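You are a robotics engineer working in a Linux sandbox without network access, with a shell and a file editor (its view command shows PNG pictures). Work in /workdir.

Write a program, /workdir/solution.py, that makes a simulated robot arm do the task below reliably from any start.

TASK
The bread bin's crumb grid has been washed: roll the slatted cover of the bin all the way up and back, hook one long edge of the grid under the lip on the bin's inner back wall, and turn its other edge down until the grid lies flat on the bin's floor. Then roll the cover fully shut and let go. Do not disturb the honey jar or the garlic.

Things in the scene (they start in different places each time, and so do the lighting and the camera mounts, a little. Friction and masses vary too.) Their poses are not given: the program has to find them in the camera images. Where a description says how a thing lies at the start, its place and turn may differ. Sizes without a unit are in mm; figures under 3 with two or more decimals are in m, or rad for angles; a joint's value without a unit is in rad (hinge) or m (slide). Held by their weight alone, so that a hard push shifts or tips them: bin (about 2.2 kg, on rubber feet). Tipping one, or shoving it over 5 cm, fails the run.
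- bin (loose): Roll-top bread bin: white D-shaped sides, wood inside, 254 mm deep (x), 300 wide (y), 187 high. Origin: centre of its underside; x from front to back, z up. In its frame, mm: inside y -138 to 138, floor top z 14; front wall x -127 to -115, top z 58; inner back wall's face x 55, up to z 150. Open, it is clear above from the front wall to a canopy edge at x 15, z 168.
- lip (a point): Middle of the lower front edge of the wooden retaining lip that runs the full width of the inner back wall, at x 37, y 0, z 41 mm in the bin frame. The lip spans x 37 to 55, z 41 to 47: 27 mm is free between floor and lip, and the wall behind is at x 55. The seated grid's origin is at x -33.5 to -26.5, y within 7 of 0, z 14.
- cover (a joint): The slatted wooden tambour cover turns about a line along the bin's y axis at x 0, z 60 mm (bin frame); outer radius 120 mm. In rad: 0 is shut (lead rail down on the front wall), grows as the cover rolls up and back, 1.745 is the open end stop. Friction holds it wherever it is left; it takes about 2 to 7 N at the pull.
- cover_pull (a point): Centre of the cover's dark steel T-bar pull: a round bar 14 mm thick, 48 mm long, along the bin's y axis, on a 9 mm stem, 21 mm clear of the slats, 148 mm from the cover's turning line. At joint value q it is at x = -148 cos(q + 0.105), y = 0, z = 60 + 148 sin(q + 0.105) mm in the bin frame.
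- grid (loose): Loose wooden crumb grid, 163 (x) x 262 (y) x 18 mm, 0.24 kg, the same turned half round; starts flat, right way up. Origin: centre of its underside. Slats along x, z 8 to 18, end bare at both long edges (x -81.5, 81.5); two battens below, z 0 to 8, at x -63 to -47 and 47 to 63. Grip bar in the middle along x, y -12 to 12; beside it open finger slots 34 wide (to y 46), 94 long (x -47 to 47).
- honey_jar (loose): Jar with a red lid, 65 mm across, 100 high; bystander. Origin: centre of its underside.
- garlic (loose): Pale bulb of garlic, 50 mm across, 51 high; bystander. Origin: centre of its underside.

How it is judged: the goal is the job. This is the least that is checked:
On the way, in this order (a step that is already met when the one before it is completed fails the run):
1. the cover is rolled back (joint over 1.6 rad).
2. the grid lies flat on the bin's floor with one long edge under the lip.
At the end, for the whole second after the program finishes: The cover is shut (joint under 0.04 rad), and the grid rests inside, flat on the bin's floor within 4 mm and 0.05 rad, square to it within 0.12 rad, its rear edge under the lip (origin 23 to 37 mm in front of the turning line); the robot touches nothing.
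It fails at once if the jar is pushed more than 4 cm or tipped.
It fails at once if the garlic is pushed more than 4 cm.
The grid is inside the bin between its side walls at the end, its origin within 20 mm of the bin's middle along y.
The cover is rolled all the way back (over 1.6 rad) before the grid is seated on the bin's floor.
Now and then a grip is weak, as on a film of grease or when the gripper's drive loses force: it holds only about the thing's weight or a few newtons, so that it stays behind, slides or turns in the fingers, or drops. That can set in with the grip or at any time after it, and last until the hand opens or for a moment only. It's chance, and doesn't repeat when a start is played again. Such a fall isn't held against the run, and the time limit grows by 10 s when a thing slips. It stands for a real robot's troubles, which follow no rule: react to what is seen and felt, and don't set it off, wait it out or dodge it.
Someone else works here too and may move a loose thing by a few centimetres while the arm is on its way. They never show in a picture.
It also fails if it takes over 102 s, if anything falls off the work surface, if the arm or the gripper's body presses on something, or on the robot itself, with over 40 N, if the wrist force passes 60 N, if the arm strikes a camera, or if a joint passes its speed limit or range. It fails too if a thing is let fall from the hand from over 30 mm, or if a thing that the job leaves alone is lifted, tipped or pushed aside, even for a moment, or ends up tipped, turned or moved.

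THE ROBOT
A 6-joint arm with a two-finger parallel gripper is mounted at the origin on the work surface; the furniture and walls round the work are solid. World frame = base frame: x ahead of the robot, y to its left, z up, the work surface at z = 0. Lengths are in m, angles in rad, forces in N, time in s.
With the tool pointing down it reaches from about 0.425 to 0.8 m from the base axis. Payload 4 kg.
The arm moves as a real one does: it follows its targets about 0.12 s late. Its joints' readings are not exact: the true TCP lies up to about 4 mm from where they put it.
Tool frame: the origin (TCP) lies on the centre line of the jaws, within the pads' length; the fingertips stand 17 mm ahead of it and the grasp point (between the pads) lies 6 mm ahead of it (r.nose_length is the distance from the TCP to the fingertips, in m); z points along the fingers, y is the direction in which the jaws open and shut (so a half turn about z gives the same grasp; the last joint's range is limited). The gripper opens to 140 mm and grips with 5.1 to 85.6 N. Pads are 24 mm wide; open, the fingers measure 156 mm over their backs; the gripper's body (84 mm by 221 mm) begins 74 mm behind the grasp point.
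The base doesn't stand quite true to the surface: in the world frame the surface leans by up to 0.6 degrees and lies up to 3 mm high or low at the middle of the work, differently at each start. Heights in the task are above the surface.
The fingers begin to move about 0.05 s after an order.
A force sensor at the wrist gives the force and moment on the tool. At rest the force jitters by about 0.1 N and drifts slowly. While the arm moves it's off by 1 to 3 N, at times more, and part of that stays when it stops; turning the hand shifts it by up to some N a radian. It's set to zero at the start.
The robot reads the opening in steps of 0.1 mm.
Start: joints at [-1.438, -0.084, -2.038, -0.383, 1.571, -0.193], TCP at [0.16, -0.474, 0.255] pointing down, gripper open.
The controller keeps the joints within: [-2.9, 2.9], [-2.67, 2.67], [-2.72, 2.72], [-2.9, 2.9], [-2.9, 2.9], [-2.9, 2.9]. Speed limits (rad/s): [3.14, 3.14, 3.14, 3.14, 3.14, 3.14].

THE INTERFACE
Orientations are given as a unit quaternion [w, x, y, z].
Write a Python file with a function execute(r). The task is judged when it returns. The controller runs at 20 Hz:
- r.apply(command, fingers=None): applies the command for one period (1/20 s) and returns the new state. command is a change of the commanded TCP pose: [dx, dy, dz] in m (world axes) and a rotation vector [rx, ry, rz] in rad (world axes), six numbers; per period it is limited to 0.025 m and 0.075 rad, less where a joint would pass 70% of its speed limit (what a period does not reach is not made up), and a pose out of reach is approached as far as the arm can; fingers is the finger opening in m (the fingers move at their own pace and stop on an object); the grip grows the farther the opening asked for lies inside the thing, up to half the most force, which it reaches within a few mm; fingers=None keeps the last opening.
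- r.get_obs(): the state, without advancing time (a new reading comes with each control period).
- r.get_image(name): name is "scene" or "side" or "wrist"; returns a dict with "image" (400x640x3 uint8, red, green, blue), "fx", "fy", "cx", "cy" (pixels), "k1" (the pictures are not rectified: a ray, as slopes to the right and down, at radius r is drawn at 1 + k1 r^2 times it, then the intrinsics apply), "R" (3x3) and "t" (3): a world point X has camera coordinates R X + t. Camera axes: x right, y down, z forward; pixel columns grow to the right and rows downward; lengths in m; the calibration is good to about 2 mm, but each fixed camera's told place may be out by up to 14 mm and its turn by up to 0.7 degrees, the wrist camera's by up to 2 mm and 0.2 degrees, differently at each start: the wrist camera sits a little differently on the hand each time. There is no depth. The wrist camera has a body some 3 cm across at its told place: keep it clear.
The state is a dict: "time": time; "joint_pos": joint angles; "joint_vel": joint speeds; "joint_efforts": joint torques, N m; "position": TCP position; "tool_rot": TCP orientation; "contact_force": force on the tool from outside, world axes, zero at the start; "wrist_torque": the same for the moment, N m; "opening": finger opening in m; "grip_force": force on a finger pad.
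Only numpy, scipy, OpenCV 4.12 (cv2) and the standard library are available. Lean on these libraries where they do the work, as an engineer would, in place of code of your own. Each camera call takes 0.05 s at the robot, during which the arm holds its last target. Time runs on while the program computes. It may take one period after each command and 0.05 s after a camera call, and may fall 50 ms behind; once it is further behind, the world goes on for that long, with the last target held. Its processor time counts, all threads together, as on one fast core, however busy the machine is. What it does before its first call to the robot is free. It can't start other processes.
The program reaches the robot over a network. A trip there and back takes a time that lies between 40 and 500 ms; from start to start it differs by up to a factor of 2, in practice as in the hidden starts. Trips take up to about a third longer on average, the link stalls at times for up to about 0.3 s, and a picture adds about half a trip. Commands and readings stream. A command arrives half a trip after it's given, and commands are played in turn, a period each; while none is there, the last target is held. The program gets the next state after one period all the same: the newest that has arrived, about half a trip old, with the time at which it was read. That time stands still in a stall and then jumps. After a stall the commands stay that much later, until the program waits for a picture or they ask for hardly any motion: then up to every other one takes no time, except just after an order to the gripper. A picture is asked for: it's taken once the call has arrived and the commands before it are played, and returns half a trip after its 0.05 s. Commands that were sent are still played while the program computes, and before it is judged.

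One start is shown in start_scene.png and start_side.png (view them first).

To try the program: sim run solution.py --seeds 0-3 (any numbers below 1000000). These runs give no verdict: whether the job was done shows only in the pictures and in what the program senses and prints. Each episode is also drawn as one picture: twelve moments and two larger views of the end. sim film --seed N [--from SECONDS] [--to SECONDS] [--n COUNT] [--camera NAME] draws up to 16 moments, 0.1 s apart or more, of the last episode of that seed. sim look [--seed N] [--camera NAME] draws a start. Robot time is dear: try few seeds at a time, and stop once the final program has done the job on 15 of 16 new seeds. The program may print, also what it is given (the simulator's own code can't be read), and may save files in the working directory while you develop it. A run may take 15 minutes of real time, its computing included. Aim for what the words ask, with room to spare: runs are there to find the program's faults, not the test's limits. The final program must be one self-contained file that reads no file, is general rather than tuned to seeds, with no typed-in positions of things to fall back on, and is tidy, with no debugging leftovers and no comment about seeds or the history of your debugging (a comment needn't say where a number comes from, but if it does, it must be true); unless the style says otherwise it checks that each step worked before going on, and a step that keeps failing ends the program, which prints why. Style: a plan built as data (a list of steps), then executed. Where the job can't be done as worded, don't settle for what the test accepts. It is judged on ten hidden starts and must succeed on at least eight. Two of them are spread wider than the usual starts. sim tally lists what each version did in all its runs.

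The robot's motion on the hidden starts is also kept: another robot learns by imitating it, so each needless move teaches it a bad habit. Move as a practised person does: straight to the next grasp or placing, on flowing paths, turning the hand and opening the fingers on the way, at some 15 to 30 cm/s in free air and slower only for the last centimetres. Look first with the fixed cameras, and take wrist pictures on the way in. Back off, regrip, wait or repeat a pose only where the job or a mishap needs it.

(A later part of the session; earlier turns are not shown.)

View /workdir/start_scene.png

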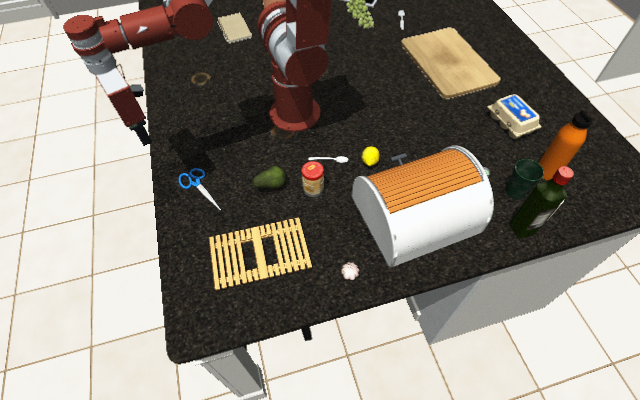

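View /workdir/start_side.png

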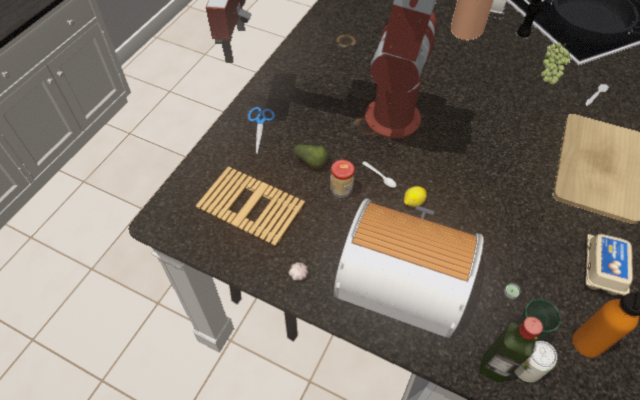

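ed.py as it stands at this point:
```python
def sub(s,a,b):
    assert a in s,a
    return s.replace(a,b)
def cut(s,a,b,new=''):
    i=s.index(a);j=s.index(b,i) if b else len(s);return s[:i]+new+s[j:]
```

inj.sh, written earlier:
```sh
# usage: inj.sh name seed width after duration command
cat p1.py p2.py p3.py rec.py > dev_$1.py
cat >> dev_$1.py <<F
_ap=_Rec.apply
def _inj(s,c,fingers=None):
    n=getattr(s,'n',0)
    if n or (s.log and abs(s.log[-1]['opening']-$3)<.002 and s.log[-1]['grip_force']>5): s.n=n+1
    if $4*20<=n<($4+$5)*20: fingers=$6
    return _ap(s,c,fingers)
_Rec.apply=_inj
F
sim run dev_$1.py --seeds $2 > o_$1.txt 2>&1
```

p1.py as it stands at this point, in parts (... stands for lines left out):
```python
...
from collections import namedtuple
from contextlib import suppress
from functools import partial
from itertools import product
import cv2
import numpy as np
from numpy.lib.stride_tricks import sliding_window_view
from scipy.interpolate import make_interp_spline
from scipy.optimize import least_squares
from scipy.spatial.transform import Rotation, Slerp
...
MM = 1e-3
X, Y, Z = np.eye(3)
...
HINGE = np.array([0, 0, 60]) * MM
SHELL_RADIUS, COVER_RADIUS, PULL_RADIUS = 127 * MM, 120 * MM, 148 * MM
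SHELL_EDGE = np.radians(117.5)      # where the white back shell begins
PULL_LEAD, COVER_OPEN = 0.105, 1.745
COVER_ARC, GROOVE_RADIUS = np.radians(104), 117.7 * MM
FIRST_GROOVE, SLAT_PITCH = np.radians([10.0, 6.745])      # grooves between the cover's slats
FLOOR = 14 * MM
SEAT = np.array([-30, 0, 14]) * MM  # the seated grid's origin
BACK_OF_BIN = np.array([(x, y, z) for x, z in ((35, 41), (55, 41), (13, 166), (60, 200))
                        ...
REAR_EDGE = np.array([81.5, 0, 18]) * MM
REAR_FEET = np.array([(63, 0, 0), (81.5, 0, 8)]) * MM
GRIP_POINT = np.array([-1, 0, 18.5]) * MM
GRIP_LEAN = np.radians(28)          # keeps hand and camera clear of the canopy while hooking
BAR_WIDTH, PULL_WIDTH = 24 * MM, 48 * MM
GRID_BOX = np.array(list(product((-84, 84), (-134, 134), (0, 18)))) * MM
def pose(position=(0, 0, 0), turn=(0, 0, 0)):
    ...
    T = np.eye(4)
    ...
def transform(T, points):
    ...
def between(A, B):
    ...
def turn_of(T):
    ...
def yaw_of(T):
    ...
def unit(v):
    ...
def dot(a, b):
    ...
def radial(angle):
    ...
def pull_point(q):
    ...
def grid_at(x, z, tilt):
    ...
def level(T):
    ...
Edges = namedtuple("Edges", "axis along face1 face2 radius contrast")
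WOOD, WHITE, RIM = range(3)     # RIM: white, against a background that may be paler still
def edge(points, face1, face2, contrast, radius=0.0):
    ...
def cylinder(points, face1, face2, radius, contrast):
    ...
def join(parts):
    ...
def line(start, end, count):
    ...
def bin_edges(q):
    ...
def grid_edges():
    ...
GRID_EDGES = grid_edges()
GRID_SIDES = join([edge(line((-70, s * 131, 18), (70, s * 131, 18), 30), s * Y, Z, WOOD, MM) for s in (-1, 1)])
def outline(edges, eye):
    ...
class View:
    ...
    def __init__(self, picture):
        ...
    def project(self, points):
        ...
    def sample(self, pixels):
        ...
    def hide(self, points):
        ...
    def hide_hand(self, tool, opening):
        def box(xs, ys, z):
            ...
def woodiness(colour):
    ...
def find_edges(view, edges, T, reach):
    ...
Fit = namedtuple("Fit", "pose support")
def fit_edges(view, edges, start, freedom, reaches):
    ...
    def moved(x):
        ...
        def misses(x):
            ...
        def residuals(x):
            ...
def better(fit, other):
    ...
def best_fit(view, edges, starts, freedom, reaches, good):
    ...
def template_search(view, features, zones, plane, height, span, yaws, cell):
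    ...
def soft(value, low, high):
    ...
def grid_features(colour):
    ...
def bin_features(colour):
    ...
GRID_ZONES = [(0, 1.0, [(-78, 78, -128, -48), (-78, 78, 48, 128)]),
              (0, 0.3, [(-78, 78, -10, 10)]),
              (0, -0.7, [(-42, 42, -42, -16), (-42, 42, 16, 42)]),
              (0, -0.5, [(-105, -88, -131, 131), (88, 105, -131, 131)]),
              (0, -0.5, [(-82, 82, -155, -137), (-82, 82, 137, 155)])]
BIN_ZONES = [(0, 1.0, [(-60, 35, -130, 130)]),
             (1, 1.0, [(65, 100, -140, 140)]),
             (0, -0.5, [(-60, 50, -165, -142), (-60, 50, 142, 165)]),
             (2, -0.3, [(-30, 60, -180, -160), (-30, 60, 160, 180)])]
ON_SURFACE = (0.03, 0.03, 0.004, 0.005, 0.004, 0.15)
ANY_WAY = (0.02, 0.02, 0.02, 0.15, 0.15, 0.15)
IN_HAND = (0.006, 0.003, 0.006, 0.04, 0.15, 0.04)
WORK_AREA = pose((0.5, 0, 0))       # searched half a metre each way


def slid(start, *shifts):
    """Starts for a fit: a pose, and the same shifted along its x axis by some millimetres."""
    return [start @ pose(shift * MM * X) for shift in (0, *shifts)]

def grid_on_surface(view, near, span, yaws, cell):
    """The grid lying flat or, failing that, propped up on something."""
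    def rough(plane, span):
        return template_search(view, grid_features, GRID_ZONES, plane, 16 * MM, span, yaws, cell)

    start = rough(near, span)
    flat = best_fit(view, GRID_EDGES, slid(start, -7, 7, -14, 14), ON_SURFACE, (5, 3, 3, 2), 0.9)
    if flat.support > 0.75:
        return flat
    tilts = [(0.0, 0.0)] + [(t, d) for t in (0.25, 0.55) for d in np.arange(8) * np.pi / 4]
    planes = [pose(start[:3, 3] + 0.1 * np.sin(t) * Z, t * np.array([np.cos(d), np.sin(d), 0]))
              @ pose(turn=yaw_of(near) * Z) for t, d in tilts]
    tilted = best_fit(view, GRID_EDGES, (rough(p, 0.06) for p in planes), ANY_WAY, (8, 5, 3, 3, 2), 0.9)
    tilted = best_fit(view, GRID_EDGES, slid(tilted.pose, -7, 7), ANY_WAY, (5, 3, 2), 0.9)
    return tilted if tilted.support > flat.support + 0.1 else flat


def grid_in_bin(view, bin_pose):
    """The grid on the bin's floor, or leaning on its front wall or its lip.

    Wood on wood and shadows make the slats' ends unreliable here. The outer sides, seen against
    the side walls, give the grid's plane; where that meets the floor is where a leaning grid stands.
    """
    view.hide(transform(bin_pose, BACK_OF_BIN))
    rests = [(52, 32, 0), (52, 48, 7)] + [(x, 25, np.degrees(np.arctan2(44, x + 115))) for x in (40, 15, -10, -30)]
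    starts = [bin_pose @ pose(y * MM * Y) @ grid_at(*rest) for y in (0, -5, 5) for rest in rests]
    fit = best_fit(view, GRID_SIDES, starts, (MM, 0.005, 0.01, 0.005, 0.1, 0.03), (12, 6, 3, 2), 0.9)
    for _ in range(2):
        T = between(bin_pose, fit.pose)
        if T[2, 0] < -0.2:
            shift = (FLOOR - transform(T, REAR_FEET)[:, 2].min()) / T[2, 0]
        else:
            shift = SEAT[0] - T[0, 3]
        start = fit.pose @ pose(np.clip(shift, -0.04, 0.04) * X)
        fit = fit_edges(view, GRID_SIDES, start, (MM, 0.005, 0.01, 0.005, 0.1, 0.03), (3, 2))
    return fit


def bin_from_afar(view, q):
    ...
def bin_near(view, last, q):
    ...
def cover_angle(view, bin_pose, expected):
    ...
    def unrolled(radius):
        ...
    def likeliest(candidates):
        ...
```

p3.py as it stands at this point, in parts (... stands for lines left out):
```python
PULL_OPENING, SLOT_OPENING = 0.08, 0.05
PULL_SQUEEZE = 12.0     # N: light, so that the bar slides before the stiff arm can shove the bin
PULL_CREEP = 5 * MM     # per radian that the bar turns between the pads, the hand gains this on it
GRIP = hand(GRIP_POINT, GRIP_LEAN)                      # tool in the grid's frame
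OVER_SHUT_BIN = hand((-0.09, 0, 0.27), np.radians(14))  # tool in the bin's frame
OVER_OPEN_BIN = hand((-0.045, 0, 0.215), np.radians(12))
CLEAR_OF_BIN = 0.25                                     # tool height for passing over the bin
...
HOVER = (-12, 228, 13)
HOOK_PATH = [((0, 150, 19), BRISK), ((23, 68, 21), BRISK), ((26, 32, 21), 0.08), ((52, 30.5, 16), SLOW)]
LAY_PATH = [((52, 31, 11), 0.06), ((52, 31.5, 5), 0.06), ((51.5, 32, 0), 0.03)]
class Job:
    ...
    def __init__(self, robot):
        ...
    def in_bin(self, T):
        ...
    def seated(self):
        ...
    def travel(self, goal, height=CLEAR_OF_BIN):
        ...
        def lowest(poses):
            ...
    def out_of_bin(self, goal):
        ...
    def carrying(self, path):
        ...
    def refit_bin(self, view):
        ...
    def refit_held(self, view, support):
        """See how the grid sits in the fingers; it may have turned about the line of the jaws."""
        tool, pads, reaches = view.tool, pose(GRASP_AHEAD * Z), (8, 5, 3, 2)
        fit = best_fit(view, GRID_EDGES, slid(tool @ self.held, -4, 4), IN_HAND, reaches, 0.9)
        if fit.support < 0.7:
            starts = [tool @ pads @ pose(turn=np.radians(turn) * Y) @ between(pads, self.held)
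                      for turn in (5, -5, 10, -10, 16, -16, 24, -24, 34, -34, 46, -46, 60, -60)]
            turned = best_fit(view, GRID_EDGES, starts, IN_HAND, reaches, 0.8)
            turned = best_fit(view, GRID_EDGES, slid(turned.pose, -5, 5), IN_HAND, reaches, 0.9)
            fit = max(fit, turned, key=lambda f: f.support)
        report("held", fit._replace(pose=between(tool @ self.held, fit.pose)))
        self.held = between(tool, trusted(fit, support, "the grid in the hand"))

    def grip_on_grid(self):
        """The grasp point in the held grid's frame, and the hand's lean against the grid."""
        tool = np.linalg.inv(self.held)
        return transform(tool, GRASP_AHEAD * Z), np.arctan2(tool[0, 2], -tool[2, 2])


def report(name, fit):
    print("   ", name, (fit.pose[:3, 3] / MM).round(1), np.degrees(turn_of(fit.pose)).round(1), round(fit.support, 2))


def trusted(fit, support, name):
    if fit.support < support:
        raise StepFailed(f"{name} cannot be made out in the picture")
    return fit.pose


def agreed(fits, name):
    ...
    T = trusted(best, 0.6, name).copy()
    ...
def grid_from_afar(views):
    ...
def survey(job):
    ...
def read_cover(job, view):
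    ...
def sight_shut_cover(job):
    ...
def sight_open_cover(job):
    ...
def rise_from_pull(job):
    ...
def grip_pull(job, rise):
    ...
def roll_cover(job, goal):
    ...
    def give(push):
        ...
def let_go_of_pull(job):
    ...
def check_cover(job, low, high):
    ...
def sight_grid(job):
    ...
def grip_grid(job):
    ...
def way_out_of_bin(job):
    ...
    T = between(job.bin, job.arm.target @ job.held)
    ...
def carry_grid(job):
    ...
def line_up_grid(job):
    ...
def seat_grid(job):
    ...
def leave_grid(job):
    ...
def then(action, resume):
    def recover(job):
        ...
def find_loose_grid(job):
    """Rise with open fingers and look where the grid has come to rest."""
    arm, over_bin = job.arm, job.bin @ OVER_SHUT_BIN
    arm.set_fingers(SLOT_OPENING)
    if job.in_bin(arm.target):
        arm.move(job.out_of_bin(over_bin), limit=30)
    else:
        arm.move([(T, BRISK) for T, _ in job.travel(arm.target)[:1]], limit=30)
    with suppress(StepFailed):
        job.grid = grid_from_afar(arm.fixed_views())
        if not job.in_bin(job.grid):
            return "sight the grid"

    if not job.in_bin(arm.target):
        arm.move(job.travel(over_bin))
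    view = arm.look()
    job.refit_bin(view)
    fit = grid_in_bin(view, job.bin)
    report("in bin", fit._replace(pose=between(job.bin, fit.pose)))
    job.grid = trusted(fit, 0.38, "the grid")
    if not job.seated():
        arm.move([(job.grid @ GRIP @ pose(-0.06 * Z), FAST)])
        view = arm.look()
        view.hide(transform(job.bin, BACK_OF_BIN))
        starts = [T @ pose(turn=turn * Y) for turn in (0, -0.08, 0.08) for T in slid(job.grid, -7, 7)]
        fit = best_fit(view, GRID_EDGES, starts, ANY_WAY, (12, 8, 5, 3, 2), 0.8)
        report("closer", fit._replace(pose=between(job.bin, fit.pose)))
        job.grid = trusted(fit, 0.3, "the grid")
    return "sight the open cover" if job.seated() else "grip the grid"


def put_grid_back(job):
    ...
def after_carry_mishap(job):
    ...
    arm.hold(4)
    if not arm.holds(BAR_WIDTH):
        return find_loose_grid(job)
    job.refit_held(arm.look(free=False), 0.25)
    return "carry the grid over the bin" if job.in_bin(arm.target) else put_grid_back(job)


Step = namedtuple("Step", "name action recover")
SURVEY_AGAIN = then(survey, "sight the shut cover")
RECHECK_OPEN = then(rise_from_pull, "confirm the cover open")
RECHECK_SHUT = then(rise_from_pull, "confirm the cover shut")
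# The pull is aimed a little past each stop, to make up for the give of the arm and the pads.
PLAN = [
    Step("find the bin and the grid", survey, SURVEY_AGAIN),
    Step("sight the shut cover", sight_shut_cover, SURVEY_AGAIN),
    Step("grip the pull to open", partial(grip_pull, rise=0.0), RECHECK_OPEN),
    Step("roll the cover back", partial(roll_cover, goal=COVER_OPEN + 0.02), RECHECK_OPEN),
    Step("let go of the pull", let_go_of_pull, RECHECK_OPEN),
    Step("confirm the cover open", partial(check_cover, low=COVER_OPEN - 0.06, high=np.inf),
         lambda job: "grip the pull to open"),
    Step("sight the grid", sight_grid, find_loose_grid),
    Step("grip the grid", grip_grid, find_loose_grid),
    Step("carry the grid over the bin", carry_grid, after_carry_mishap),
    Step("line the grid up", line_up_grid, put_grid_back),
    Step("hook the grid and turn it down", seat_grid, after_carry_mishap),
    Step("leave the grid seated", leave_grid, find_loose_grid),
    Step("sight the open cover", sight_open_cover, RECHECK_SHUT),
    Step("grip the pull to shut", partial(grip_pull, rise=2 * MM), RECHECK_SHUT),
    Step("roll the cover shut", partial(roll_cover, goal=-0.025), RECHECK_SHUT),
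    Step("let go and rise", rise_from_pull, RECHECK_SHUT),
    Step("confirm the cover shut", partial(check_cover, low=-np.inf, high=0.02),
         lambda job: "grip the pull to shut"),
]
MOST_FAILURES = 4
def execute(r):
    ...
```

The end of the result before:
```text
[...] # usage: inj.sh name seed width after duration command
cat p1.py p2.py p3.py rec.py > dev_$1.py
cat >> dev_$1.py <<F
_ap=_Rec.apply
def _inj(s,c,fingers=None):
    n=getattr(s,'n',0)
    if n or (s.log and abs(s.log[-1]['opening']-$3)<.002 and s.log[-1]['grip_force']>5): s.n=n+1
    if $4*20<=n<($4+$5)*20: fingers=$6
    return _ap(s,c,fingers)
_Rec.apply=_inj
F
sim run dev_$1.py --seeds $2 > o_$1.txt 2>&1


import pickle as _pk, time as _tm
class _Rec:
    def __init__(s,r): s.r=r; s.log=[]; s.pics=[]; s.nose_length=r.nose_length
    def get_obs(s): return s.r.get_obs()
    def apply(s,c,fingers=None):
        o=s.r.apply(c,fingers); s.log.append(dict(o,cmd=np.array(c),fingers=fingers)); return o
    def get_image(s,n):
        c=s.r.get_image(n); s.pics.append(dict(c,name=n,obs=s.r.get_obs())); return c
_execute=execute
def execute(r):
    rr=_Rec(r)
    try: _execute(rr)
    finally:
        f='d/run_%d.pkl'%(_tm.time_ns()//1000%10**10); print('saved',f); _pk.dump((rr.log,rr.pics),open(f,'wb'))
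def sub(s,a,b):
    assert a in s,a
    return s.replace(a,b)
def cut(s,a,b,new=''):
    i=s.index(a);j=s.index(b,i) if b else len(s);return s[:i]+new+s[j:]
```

```bash
cd /workdir; cat t12.py t1.py t11.py; ls d | tail -30; sim tally | tail -20
```

```text
from t11 import *
out=[]
for f,B,ids in(('d/run_6974958239.pkl',None,(5,6,7,8,9,10)),('d/run_6914343898.pkl',None,(5,6)),('d/run_6415297679.pkl',None,(5,7)),('d/run_6533648462.pkl',None,(5,)),('d/run_5543141056.pkl',None,(2,6)),('d/run_5529120465.pkl',None,(2,)),('d/run_6562851016.pkl',None,(6,))):
    log,p=pickle.load(open(f,'rb'));B=level(agreed([bin_from_afar(View(c),0) for c in [c for c in p if c['name']!='wrist'][:2]],''));P=W(f);B=bin_near(V(P[1]),B,0 if '_6' in f else 1.7).pose;B=bin_near(V(P[2]),B,1.7).pose
    for i in ids:
        t=time.process_time();v=V(P[i]);ft=grid_in_bin(v,B);report('>%d pres %.2f t %.2f'%(i,fit_edges(v,GRID_EDGES,ft.pose,[.001]*3+[.005]*3,(3,)).support,time.process_time()-t),ft._replace(pose=between(B,ft.pose)));out.append(draw(V(P[i]),[(GRID_EDGES,ft.pose)],1.5)[:500,160:800])
mont(out[:12],3)
from util import *
from sol import *
import time
def draw(v,items,z=1):
    im=cv2.resize(v.image.clip(0,255).astype('u1'),None,fx=z,fy=z,interpolation=cv2.INTER_CUBIC)
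    m=cv2.resize(v.usable,None,fx=z,fy=z)<.5; im[m,2]=np.maximum(im[m,2],90)
    for e,T in items:
        P=outline(e,transform(np.linalg.inv(T),v.eye))[0]
        for u in v.project(transform(T,P)): cv2.circle(im,tuple(((u+.5)*z-.5).round().astype(int).clip(-9999,9999).tolist()),1,(0,255,0),-1)
    return im
def s(f): return '%7.1f %7.1f %5.1f yaw %6.1f s%.2f'%(*f.pose[:3,3]*1e3,np.degrees(yaw_of(f.pose)),f.support)
def tool(o):
    T=np.eye(4);T[:3,:3]=Rotation.from_quat(o['tool_rot'],scalar_first=True).as_matrix();T[:3,3]=o['position'];return T
if __name__=='__main__':
  out=[]
  for d in starts():
    for n in('scene','side'):
        t0=time.process_time();v=View(d[n])
        g=locate_grid(v,(.5,0),.5,np.radians(np.arange(0,180,7.5)),.007);t1=time.process_time()
        b=locate_bin(v,(.5,0),.5,np.radians(np.arange(-90,91,10)),.012,(10,6,3,2));t2=time.process_time()
        q=locate_cover(v,b.pose,-.05,.7)
        print(s(g),'|',s(b),'| q %.3f %.3f %.2f'%q,'t %.2f %.2f'%(t1-t0,t2-t1))
        if n=='scene': out.append(draw(v,[(GRID_EDGES,g.pose),(SHUT_BIN_EDGES,b.pose),(PULL_EDGES,b.pose@pose(HINGE,q[0]*Y))],2)[200:680,240:1100])
  mont(out[:6],2)
  log,p=pickle.load(open('d/fly.pkl','rb'));out=[]
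  for i,c in enumerate(p[:6]):
    v=View(c);v.hide_hand(tool(c['obs']),c['obs']['opening']);it=[]
    if i<3:
        g=locate_grid(v,(.56,-.16),.08,np.radians(np.arange(-45,10,3)),.004);print(s(g),g.spread);it+=[(GRID_EDGES,g.pose)]
    if i>1:
        b=locate_bin(v,(.48,.27),.08,np.radians(np.arange(-35,10,4)),.006,(20,10,5,3,2));q=locate_cover(v,b.pose,-.05,.7);print(s(b),b.spread,'| q %.3f %.3f %.2f'%q)
        it+=[(SHUT_BIN_EDGES,b.pose),(PULL_EDGES,b.pose@pose(HINGE,q[0]*Y))]
    out.append(draw(v,it,1.5))
  mont(out,2,'m2.png')
from t1 import *
def V(c):
    v=View(c);v.hide_hand(tool(c['obs']),c['obs']['opening']);return v
def W(f): return [c for c in pickle.load(open(f,'rb'))[1] if c['name']=='wrist']
if __name__=='__main__':
  out=[]
  for f,i,B,q in(('d/run_6108229786.pkl',7,pose((.565,-.297,0),.024*Z),0),('d/run_6129610575.pkl',7,pose((.55,-.222,0),-.11*Z),0),('d/run_6102112660.pkl',1,pose((.52,.21,0),-.16*Z),0),('d/run_6102112660.pkl',2,pose((.514,.219,0),-.16*Z),1.7)):
    v=V(W(f)[i]);ft=bin_near(v,B,q);print(s(ft),np.degrees(turn_of(ft.pose)));out.append(draw(v,[(bin_edges(q),ft.pose)],2)[:640,150:1110])
  c=W('d/run_6102112660.pkl')[4];v=V(c);T=tool(c['obs'])@np.linalg.inv(GRIP)
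  for dx in(0,.004,-.004):
    f=fit_edges(v,GRID_EDGES,T@pose(dx*X),IN_HAND,(8,5,3,2));print(between(T,f.pose)[:3,3],f.support)
  out.append(draw(v,[(GRID_EDGES,T@pose((.005,.001,-.001)))],2)[:640,200:1160])
  mont(out,2)
run_6102112660.pkl
run_6102541577.pkl
run_6108229786.pkl
run_6129610575.pkl
run_6168779219.pkl
run_6379083645.pkl
run_6415297679.pkl
run_6467685993.pkl
run_6508157637.pkl
run_6533648462.pkl
run_6562851016.pkl
run_6589617550.pkl
run_6789914232.pkl
run_6821851349.pkl
run_6859181231.pkl
run_6914343898.pkl
run_6974958239.pkl
start_1799214407780476951.pkl
start_1799214407798075817.pkl
start_1799214407830819636.pkl
start_1799214407854453091.pkl
start_1799214411813948711.pkl
start_1799214411844756007.pkl
start_1799214412578117580.pkl
start_1799214413350452221.pkl
start_1799214415919312109.pkl
start_1799214416302003269.pkl
start_1799214416718785510.pkl
start_1799214416969534313.pkl
v.npy
versions 1-7: 28 runs
version 8, dev_a.py: 1 runs, on seeds 5; peak wrist force 28 N, highest fall 135 mm, largest shift of a thing to be left alone 0 mm
version 9, dev_b.py: 1 runs, on seeds 6; peak wrist force 30 N, highest fall 89 mm, largest shift of a thing to be left alone 0 mm
version 10, dev_a.py: 1 runs, on seeds 8; peak wrist force 11 N, highest fall 17 mm, largest shift of a thing to be left alone 26 mm
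version 11, dev_b.py: 1 runs, on seeds 9; peak wrist force 28 N, highest fall 1 mm, largest shift of a thing to be left alone 0 mm
version 12, dev_c.py: 1 runs, on seeds 10; peak wrist force 30 N, highest fall 2 mm, largest shift of a thing to be left alone 0 mm
version 13, dev_d.py: 1 runs, on seeds 11; peak wrist force 17 N, highest fall 0 mm, largest shift of a thing to be left alone 0 mm
version 14, dev_e.py: 1 runs, on seeds 12; peak wrist force 27 N, highest fall 34 mm, largest shift of a thing to be left alone 5 mm
version 15, dev_a.py: 1 runs, on seeds 13; peak wrist force 28 N, highest fall 0 mm, largest shift of a thing to be left alone 0 mm
version 16, dev_b.py: 1 runs, on seeds 14; peak wrist force 29 N, highest fall 0 mm, largest shift of a thing to be left alone 0 mm
version 17, dev_c.py: 1 runs, on seeds 15; peak wrist force 35 N, highest fall 0 mm, largest shift of a thing to be left alone 0 mm
version 18, dev_d.py: 1 runs, on seeds 16; peak wrist force 25 N, highest fall 126 mm, largest shift of a thing to be left alone 0 mm
version 19, dev_e.py: 1 runs, on seeds 17; peak wrist force 26 N, highest fall 13 mm, largest shift of a thing to be left alone 0 mm
The program as it stands hasn't run.
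```

```bash
cd /workdir; cat > t14.py <<'E'
from t11 import *
def ribbing(view,T):
    ys=np.arange(5)*18.2; xs=np.linspace(-40,40,9)
    def light(y):
        pts=np.array([[(x,s*v,18) for x in xs] for s in(-1,1) for v in y])*MM
        c,u=view.sample(view.project(transform(T,pts)))
        return np.log(c.sum(-1)+10),u
    a,u=light(52.1+ys[:4]);b,w=light(61.2+ys[:4])
    m=u&w
    return (np.median(np.abs(a-b)[m]) if m.any() else -1),m.sum()
for f,B,ids in(('d/run_6974958239.pkl',None,(2,5,6,7,8,9,10)),('d/run_6914343898.pkl',None,(2,5,6)),('d/run_6415297679.pkl',None,(2,5,6,7)),('d/run_6533648462.pkl',None,(2,5,6)),('d/run_5543141056.pkl',None,(2,5,6)),('d/run_5529120465.pkl',None,(2,)),('d/run_6562851016.pkl',None,(2,5,6,))):
    log,p=pickle.load(open(f,'rb'));B=level(agreed([bin_from_afar(View(c),0) for c in [c for c in p if c['name']!='wrist'][:2]],''));P=W(f);B=bin_near(V(P[1]),B,0 if '_6' in f else 1.7).pose;B=bin_near(V(P[2]),B,1.7).pose
    for i in ids:
        v=V(P[i]);ft=grid_in_bin(v,B);report('>%d z %.2f rib %.3f %d'%(i,v.tool[2,3],*ribbing(v,ft.pose)),ft._replace(pose=between(B,ft.pose)))
E
cat p1.py p2.py p3.py > sol.py; python3 t14.py | grep '>'
```

```text
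    >2 z 0.22 rib 0.014 5 [-30.  -0.  14.] [-0. -0.  0.] 0.0
    >5 z 0.28 rib 0.663 72 [-50.3  -0.9  35.4] [ 0.  19.8  0.2] 0.83
    >6 z 0.14 rib 0.734 72 [-54.7  -0.7  36.2] [ 0.  20.7  0.1] 0.95
    >7 z 0.28 rib 0.503 72 [-30.    4.4  32.9] [-0.1  8.3 -2.4] 0.93
    >8 z 0.13 rib 0.699 72 [-46.3   6.8  31. ] [-0.  15.6 -0.1] 0.87
    >9 z 0.28 rib 0.079 72 [-30.    2.7  27.7] [ 0.  -0.1  0.1] 1.0
    >10 z 0.11 rib 0.364 58 [-30.    6.1  17.8] [0.  0.2 0. ] 1.0
    >2 z 0.22 rib 0.004 4 [-30.  -0.  14.] [ 0. -0.  0.] 0.0
    >5 z 0.28 rib 0.200 72 [-30.1  -0.8  24.4] [ 0.2 12.1  2.7] 0.84
    >6 z 0.12 rib 0.860 45 [-86.4  -3.4  37.4] [-0.  21.8 -0. ] 0.93
    >2 z 0.22 rib 0.011 7 [-30.  -0.  14.] [ 0.  0. -0.] 0.0
    >5 z 0.28 rib 0.501 60 [-79.2   0.5  38.5] [-0.3 22.8 -1.7] 0.87
    >6 z 0.25 rib 0.505 59 [-94.1   1.1  33. ] [-0.1 17.7 -0.6] 0.82
    >7 z 0.04 rib 0.957 50 [-30.    1.5  14.4] [ 0.   0.3 -0.1] 1.0
    >2 z 0.21 rib 0.015 5 [-30.   0.  14.] [ 0. -0.  0.] 0.0
    >5 z 0.27 rib 0.566 72 [-30.    1.1  21.4] [-0.   0.2  0. ] 1.0
    >6 z 0.22 rib 0.569 57 [-30.    1.1  18.2] [ 0.   0.2 -0. ] 1.0
    >2 z 0.28 rib 0.002 72 [-30.    0.7  20.9] [-0.  -0.1  0. ] 1.0
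    >5 z 0.25 rib 0.341 72 [-13.7   2.1  28.5] [-0.  13.  -0.1] 1.0
    >6 z 0.04 rib 0.481 44 [-30.    1.4  13.3] [0.  0.4 0.1] 1.0
    >2 z 0.28 rib 0.002 72 [-30.    0.8  20.2] [-0.   0.3  0.1] 1.0
    >2 z 0.27 rib 0.007 44 [-105.7   -0.6   24.4] [0.6 6.9 1.4] 0.7
    >5 z 0.25 rib 0.402 72 [-36.2   3.1  28.5] [-0.  13.4 -0.1] 0.9
    >6 z 0.03 rib 0.686 44 [-30.    0.3  13.3] [ 0.   0.3 -0. ] 1.0
```

```bash
cd /workdir; cat > e.py <<'E'
from ed import *
s=open('p1.py').read()
s=sub(s,'''def grid_in_bin(view, bin_pose):''','''def shows_slats(view, T):
    """Whether the picture is ribbed where a grid at T would be; the bin's bare floor is plain."""
    points = [[(x, side * y, 18) for x in range(-40, 41, 10) for side in (-1, 1)] for y in np.arange(52, 117, 9.1)]
    colour, usable = view.sample(view.project(transform(T, np.array(points) * MM)))
    steps = np.abs(np.diff(np.log(colour.sum(-1) + 10), axis=0))[usable[1:] & usable[:-1]]
    return len(steps) > 10 and np.median(steps) > 0.035


def grid_in_bin(view, bin_pose):''')
s=sub(s,'''    fit = best_fit(view, GRID_SIDES, starts, (MM, 0.005, 0.01, 0.005, 0.1, 0.03), (12, 6, 3, 2), 0.9)
''','''    fit = best_fit(view, GRID_SIDES, starts, BETWEEN_WALLS, (12, 6, 3, 2), 0.9)
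''')
s=sub(s,'''start, (MM, 0.005, 0.01, 0.005, 0.1, 0.03), (3, 2))
    return fit
''','''start, BETWEEN_WALLS, (3, 2))
    return fit if shows_slats(view, fit.pose) else fit._replace(support=0.0)
''')
s=sub(s,'WORK_AREA = ','BETWEEN_WALLS = (0.001, 0.005, 0.01, 0.005, 0.1, 0.03)\nWORK_AREA = ')
open('p1.py','w').write(s)
s=open('p3.py').read()
s=cut(s,'''    fit = grid_in_bin(view, job.bin)''','''    return "sight the open cover" if''','''    fit = grid_in_bin(view, job.bin)
    report("in bin", fit._replace(pose=between(job.bin, fit.pose)))
    arm.move([(trusted(fit, 0.45, "the grid") @ GRIP @ pose(-0.06 * Z), FAST)])
    fit = grid_in_bin(arm.look(), job.bin)
    report("closer", fit._replace(pose=between(job.bin, fit.pose)))
    job.grid = trusted(fit, 0.5, "the grid")
''')
s=sub(s,'slid(tool @ self.held, -4, 4), IN_HAND','slid(tool @ self.held, -4, 4, -10, 10), IN_HAND')
open('p3.py','w').write(s)
E
python3 e.py; cat p1.py p2.py p3.py > sol.py; python3 t14.py | grep '>' | cut -c1-100
bash inj.sh a 17 .0235 3.8 .3 .029 & bash inj.sh b 18 .0235 4.3 .3 .029; wait; cat o_a.txt o_b.txt
```

```text
    >2 z 0.22 rib 0.014 5 [-30.  -0.  14.] [-0. -0.  0.] 0.0
    >5 z 0.28 rib 0.663 72 [-50.3  -0.9  35.4] [ 0.  19.8  0.2] 0.83
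    >6 z 0.14 rib 0.734 72 [-54.7  -0.7  36.2] [ 0.  20.7  0.1] 0.95
    >7 z 0.28 rib 0.503 72 [-30.    4.4  32.9] [-0.1  8.3 -2.4] 0.93
    >8 z 0.13 rib 0.699 72 [-46.3   6.8  31. ] [-0.  15.6 -0.1] 0.87
    >9 z 0.28 rib 0.079 72 [-30.    2.7  27.7] [ 0.  -0.1  0.1] 1.0
    >10 z 0.11 rib 0.364 58 [-30.    6.1  17.8] [0.  0.2 0. ] 1.0
    >2 z 0.22 rib 0.004 4 [-30.  -0.  14.] [ 0. -0.  0.] 0.0
    >5 z 0.28 rib 0.200 72 [-30.1  -0.8  24.4] [ 0.2 12.1  2.7] 0.84
    >6 z 0.12 rib 0.860 45 [-86.4  -3.4  37.4] [-0.  21.8 -0. ] 0.93
    >2 z 0.22 rib 0.011 7 [-30.  -0.  14.] [ 0.  0. -0.] 0.0
    >5 z 0.28 rib 0.501 60 [-79.2   0.5  38.5] [-0.3 22.8 -1.7] 0.87
    >6 z 0.25 rib 0.505 59 [-94.1   1.1  33. ] [-0.1 17.7 -0.6] 0.82
    >7 z 0.04 rib 0.957 50 [-30.    1.5  14.4] [ 0.   0.3 -0.1] 1.0
    >2 z 0.21 rib 0.015 5 [-30.   0.  14.] [ 0. -0.  0.] 0.0
    >5 z 0.27 rib 0.566 72 [-30.    1.1  21.4] [-0.   0.2  0. ] 1.0
    >6 z 0.22 rib 0.569 57 [-30.    1.1  18.2] [ 0.   0.2 -0. ] 1.0
    >2 z 0.28 rib 0.002 72 [-30.    0.7  20.9] [-0.  -0.1  0. ] 0.0
    >5 z 0.25 rib 0.341 72 [-13.7   2.1  28.5] [-0.  13.  -0.1] 1.0
    >6 z 0.04 rib 0.481 44 [-30.    1.4  13.3] [0.  0.4 0.1] 1.0
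    >2 z 0.28 rib 0.002 72 [-30.    0.8  20.2] [-0.   0.3  0.1] 0.0
    >2 z 0.27 rib 0.007 44 [-105.7   -0.6   24.4] [0.6 6.9 1.4] 0.0
    >5 z 0.25 rib 0.402 72 [-36.2   3.1  28.5] [-0.  13.4 -0.1] 0.9
    >6 z 0.03 rib 0.686 44 [-30.    0.3  13.3] [ 0.   0.3 -0. ] 1.0
seed 17: ran (49.97 s, 4.37 s of it while the program computed)
  peaks (forces smoothed over 0.04 s; joint_speed as a share of its limit): {'wrist_N': 26.75, 'joint_speed': 0.45}
  printed:
      > find the bin and the grid 0.1
        the bin [589.1 228.9   3.7] [ 0.   0.  -2.4] 0.99
        the bin [578.9 214.5   6.5] [-0.  -0.  -2.8] 1.0
        the grid [ 628.5 -290.1   -2. ] [ 0.  -0.1  4.1] 1.0
        the grid [ 614.7 -304.5    2.4] [-0.1  0.   3.7] 0.99
      > sight the shut cover 0.1
        bin [586.4 227.    4.2] [ 0.   0.  -3.1] 0.82
        rough 0.0
        cover 0.008
      > grip the pull to open 4.5
      > roll the cover back 6.7
      > let go of the pull 9.2
        bin [588.6 229.3   3.2] [ 0.1 -0.  -3.3] 0.99
        rough 1.745
        cover 1.741
      > confirm the cover open 10.1
      > sight the grid 10.1
        grid [ 6.249e+02 -2.894e+02  6.000e-01] [0.2 0.  3.5] 0.93
      > grip the grid 13.1
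      > carry the grid over the bin 14.8
      > line the grid up 17.7
        held [-0.4  1.5 -0.4] [ 0.3 -0.   0. ] 0.77
        bin [587.  228.6   4.4] [ 0.   0.1 -3.6] 0.75
      > hook the grid and turn it down 18.1
    Could not hook the grid and turn it down: it slipped out of the fingers.
        the grid [434.9 284.5 -32. ] [-27.3 -21.9 160.3] 0.65
        the grid [504.6 223.9  68.1] [-3.2 -1.9 -0.5] 0.54
      > sight the grid 20.7
        grid [395.3 316.7  22.3] [-14.7 -22.4 -54.6] 0.24
    Could not sight the grid: the grid cannot be made out in the picture.
        the grid [449.9 311.9 -45.4] [-0.1 16.7 -2. ] 0.62
        the grid [504.1 223.8  67.8] [-3.  -1.5 -0.6] 0.53
        bin [587.4 228.7   4.4] [ 0.1 -0.1 -3.4] 0.74
        in bin [-81.3   1.7  40. ] [ 0.2 24.4  0.8] 0.89
        closer [-80.2   2.   39.4] [ 0.2 23.7  0.9] 0.94
      > grip the grid 32.0
      > carry the grid over the bin 33.6
      > line the grid up 35.5
        held [-0.4  1.5 -0. ] [-0.2  0.   0.1] 0.76
        bin [586.7 228.6   4.4] [ 0.   0.1 -3.6] 0.75
      > hook the grid and turn it down 35.9
      > leave the grid seated 39.1
        seat [-30.    0.9  14.1] [0.  0.3 0. ] 1.0
      > sight the open cover 40.0
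        bin [587.7 228.9   4.3] [-0.  -0.2 -3.4] 0.71
        rough 1.735
        cover 1.755
      > grip the pull to shut 42.0
      > roll the cover shut 43.9
      > let go and rise 46.5
        bin [587.2 228.6   4.2] [ 0.1 -0.  -3.4] 0.84
        rough 0.0
        cover 0.002
      > confirm the cover shut 48.5
    The grid is seated and the cover is shut.
    saved d/run_7203462992.pkl
seed 17 drawn, picture: /workdir/pics/film_41_17.png
1 run
seed 18: ran (42.33 s, 1.61 s of it while the program computed)
  peaks (forces smoothed over 0.04 s; joint_speed as a share of its limit): {'wrist_N': 26.23, 'joint_speed': 0.45}; upsets: ['grid was moved 35 mm at 11.0 s']
  printed:
      > find the bin and the grid 0.2
        the bin [ 526.6 -276.5   -8.7] [  0.3  -0.2 -10. ] 0.99
        the bin [ 521.8 -271.7   -3.7] [ 0.  -0.2 -9.1] 0.89
        the grid [560.  245.3  -5.9] [ -0.2   0.  138.2] 0.99
        the grid [5.503e+02 2.490e+02 5.000e-01] [ 0.000e+00 -1.000e-01  1.388e+02] 0.99
      > sight the shut cover 0.2
        bin [ 522.9 -281.1    2.4] [ 0.  -0.7 -9.5] 0.92
        rough 0.045
        cover 0.049
      > grip the pull to open 3.1
      > roll the cover back 5.3
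      > let go of the pull 8.0
        bin [ 522.1 -279.5    2. ] [-0.  -0.3 -9.8] 0.96
        rough 1.745
        cover 1.735
      > confirm the cover open 8.8
      > sight the grid 8.8
        grid [582.8 257.1   3.7] [  0.2  -0.1 -41.5] 0.94
      > grip the grid 12.0
      > carry the grid over the bin 13.8
      > line the grid up 16.7
        held [-0.4  0.4 -0.9] [ 0.3 -0.3 -0. ] 0.71
        bin [ 522.  -279.9    2. ] [ 0.1 -0.6 -9.9] 0.9
      > hook the grid and turn it down 17.2
    Could not hook the grid and turn it down: it slipped out of the fingers.
        the grid [ 479.2 -266.1   59.2] [-34.1   4.3 167.5] 0.49
        the grid [ 434.1 -346.9   15.3] [-26.6  21.8 176. ] 0.38
        bin [ 521.1 -279.9    2.5] [-0.  -0.5 -9.9] 0.92
        in bin [-45.   -1.3  30.8] [ 0.  15.5 -0. ] 1.0
        closer [-44.3  -0.8  30.7] [-0.  15.4 -0. ] 1.0
      > grip the grid 24.2
      > carry the grid over the bin 25.7
      > line the grid up 27.9
        held [ 0.2  0.6 -0.4] [ 0.2 -0.1  0.1] 0.72
        bin [ 521.5 -279.8    2. ] [ 0.1 -0.6 -9.8] 0.9
      > hook the grid and turn it down 28.3
      > leave the grid seated 31.3
        seat [-30.   -0.7  13.9] [-0.   0.3 -0.1] 1.0
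      > sight the open cover 32.3
        bin [ 521.4 -279.5    2.4] [ 0.  -0.5 -9.9] 0.87
        rough 1.735
        cover 1.747
      > grip the pull to shut 34.5
      > roll the cover shut 36.2
      > let go and rise 38.8
        bin [ 521.4 -279.8    2.5] [ 0.1 -0.7 -9.8] 0.94
        rough 0.0
        cover 0.002
      > confirm the cover shut 40.9
    The grid is seated and the cover is shut.
    saved d/run_7201688996.pkl
seed 18 drawn, picture: /workdir/pics/film_42_18.png
1 run
```

```bash
cd /workdir; cat > e.py <<'E'
from ed import *
s=open('p1.py').read()
s=sub(s,'''    return tilted if tilted.support > flat.support + 0.1 else flat
''','''    grounded = abs(transform(tilted.pose, GRID_BOX)[:, 2].min()) < 0.03
    return tilted if grounded and tilted.support > flat.support + 0.1 else flat
''')
open('p1.py','w').write(s)
E
python3 e.py
cat > mk.py <<'E'
import re
from ed import *
s=''.join(open(f).read() for f in('p1.py','p2.py','p3.py'))
s=cut(s,'def report(','def trusted(')
s=''.join(l for l in s.splitlines(True) if not re.match(r'\s*(report\(|for f in fits: report|print\("  )',l))
open('solution.py','w').write(s)
E
python3 mk.py; grep -n 'print\|report' solution.py; awk 'length>120{print FILENAME": "FNR": "length}' solution.py; python3 -m pyflakes solution.py 2>&1 | head
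python3 - <<'E'
import re
s=open('/workdir/solution.py').read()
for n in set(re.findall(r'\b[A-Z][A-Z_]{2,}\b',s))|set(re.findall(r'def (\w+)',s))|{'suppress','partial','product','namedtuple','Slerp'}:
    if len(re.findall(r'\b'+n+r'\b',s))<2: print('unused',n)
E
sim run solution.py --seeds 100-103
```

```text
1005:            print(f"Could not {step.name}: {reason}.")
1007:                print("Giving up: this step keeps failing.")
1009:    print("The grid is seated and the cover is shut.")
unused execute
unused TM_CCORR
seed 100: ran (31.11 s, 0.17 s of it while the program computed)
  peaks (forces smoothed over 0.04 s; joint_speed as a share of its limit): {'wrist_N': 28.67, 'joint_speed': 0.45}
  printed:
    The grid is seated and the cover is shut.
seed 101: ran (30.62 s, 0.5 s of it while the program computed)
  peaks (forces smoothed over 0.04 s; joint_speed as a share of its limit): {'wrist_N': 25.89, 'joint_speed': 0.45}
  printed:
    The grid is seated and the cover is shut.
seed 102: ran (32.4 s, 0.25 s of it while the program computed)
  peaks (forces smoothed over 0.04 s; joint_speed as a share of its limit): {'wrist_N': 27.23, 'joint_speed': 0.46}; upsets: ['grid was moved 26 mm at 12.4 s']
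  printed:
    The grid is seated and the cover is shut.
seed 103: ran (46.35 s, 1.27 s of it while the program computed)
  peaks (forces smoothed over 0.04 s; joint_speed as a share of its limit): {'wrist_N': 27.45, 'joint_speed': 0.45}; upsets: ['grid was moved 18 mm at 11.0 s']
  printed:
    Could not line the grid up: the grid has shifted in the fingers.
    Could not carry the grid over the bin: it slipped out of the fingers.
    The grid is seated and the cover is shut.
seed 100 drawn, picture: /workdir/pics/film_46_100.png
seed 101 drawn, picture: /workdir/pics/film_46_101.png
seed 102 drawn, picture: /workdir/pics/film_46_102.png
seed 103 drawn, picture: /workdir/pics/film_46_103.png
4 run
```

View /workdir/pics/film_46_103.png

```bash
cd /workdir; sim tally | tail -3
```

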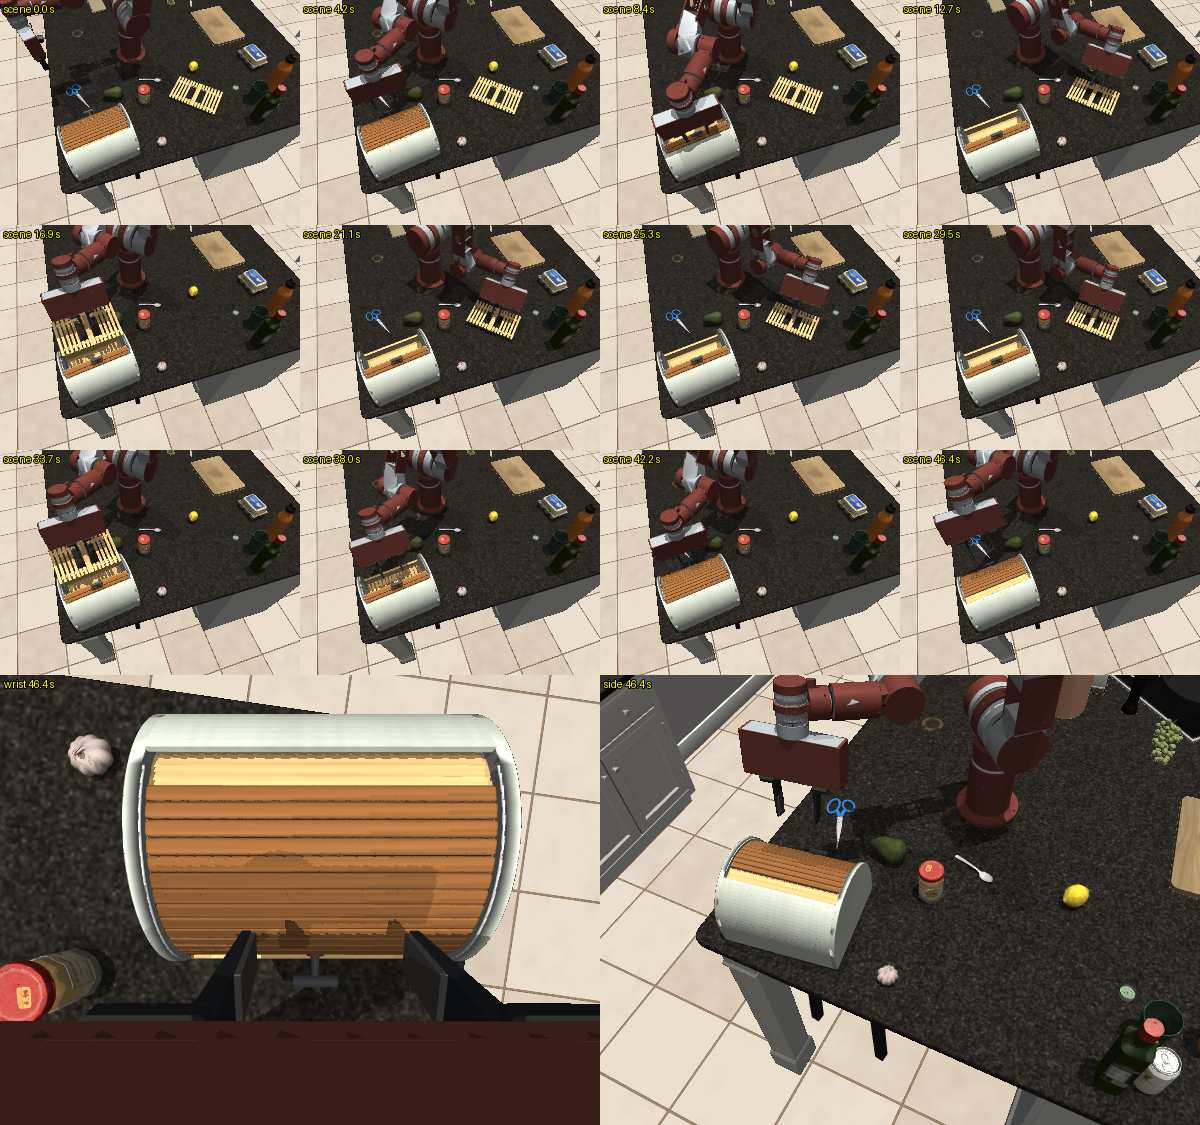

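```text
version 20, dev_b.py: 1 runs, on seeds 18; peak wrist force 26 N, highest fall 51 mm, largest shift of a thing to be left alone 0 mm
version 21, dev_a.py: 1 runs, on seeds 17; peak wrist force 27 N, highest fall 101 mm, largest shift of a thing to be left alone 0 mm
version 22, solution.py as it stands: 4 runs, on seeds 100-103; peak wrist force 29 N, highest fall 0 mm, largest shift of a thing to be left alone 0 mm
```

```bash
cd /workdir; sim film --seed 103 --from 14 --to 26 --n 12 --camera wrist
```

```text
picture: /workdir/pics/part_2_103.png
```

View /workdir/pics/part_2_103.png

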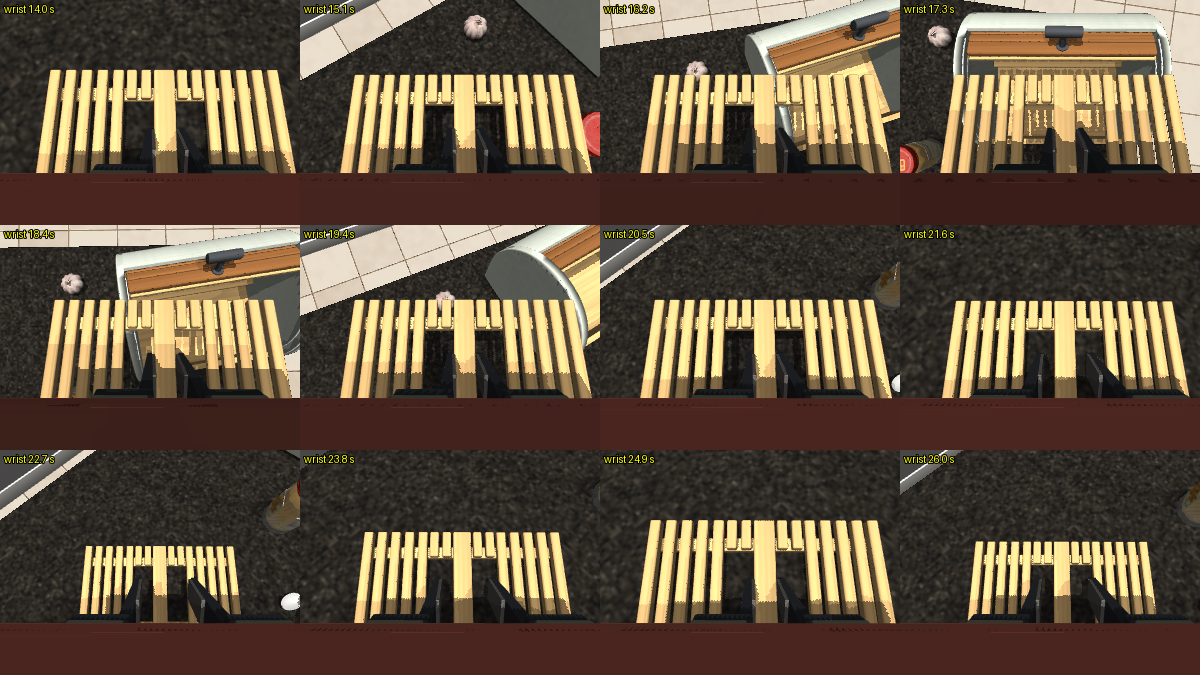

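```bash
cd /workdir; sim run solution.py --seeds 104-109
```

```text
seed 104: ran (31.82 s, 0.17 s of it while the program computed)
  peaks (forces smoothed over 0.04 s; joint_speed as a share of its limit): {'wrist_N': 30.27, 'joint_speed': 0.45}
  printed:
    The grid is seated and the cover is shut.
seed 105: ran (32.0 s, 0.17 s of it while the program computed)
  peaks (forces smoothed over 0.04 s; joint_speed as a share of its limit): {'wrist_N': 27.0, 'joint_speed': 0.46}; upsets: ['grid was moved 29 mm at 12.3 s']
  printed:
    The grid is seated and the cover is shut.
seed 106: ran (31.94 s, 0.53 s of it while the program computed)
  peaks (forces smoothed over 0.04 s; joint_speed as a share of its limit): {'wrist_N': 26.31, 'joint_speed': 0.47}
  printed:
    The grid is seated and the cover is shut.
seed 107: ran (31.85 s, 0.22 s of it while the program computed)
  peaks (forces smoothed over 0.04 s; joint_speed as a share of its limit): {'wrist_N': 24.28, 'joint_speed': 0.46}
  printed:
    The grid is seated and the cover is shut.
seed 108: ran (42.23 s, 0.72 s of it while the program computed)
  peaks (forces smoothed over 0.04 s; joint_speed as a share of its limit): {'wrist_N': 30.54, 'joint_speed': 0.46}; upsets: ['grid was moved 27 mm at 12.2 s']
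  printed:
    Could not carry the grid over the bin: the hand met a force of 22 N.
    The grid is seated and the cover is shut.
seed 109: ran (28.95 s, 0.31 s of it while the program computed)
  peaks (forces smoothed over 0.04 s; joint_speed as a share of its limit): {'wrist_N': 31.22, 'joint_speed': 0.46}
  printed:
    The grid is seated and the cover is shut.
seed 104 drawn, picture: /workdir/pics/film_52_104.png
seed 105 drawn, picture: /workdir/pics/film_52_105.png
seed 106 drawn, picture: /workdir/pics/film_52_106.png
seed 107 drawn, picture: /workdir/pics/film_52_107.png
seed 108 drawn, picture: /workdir/pics/film_52_108.png
seed 109 drawn, picture: /workdir/pics/film_52_109.png
6 run
```

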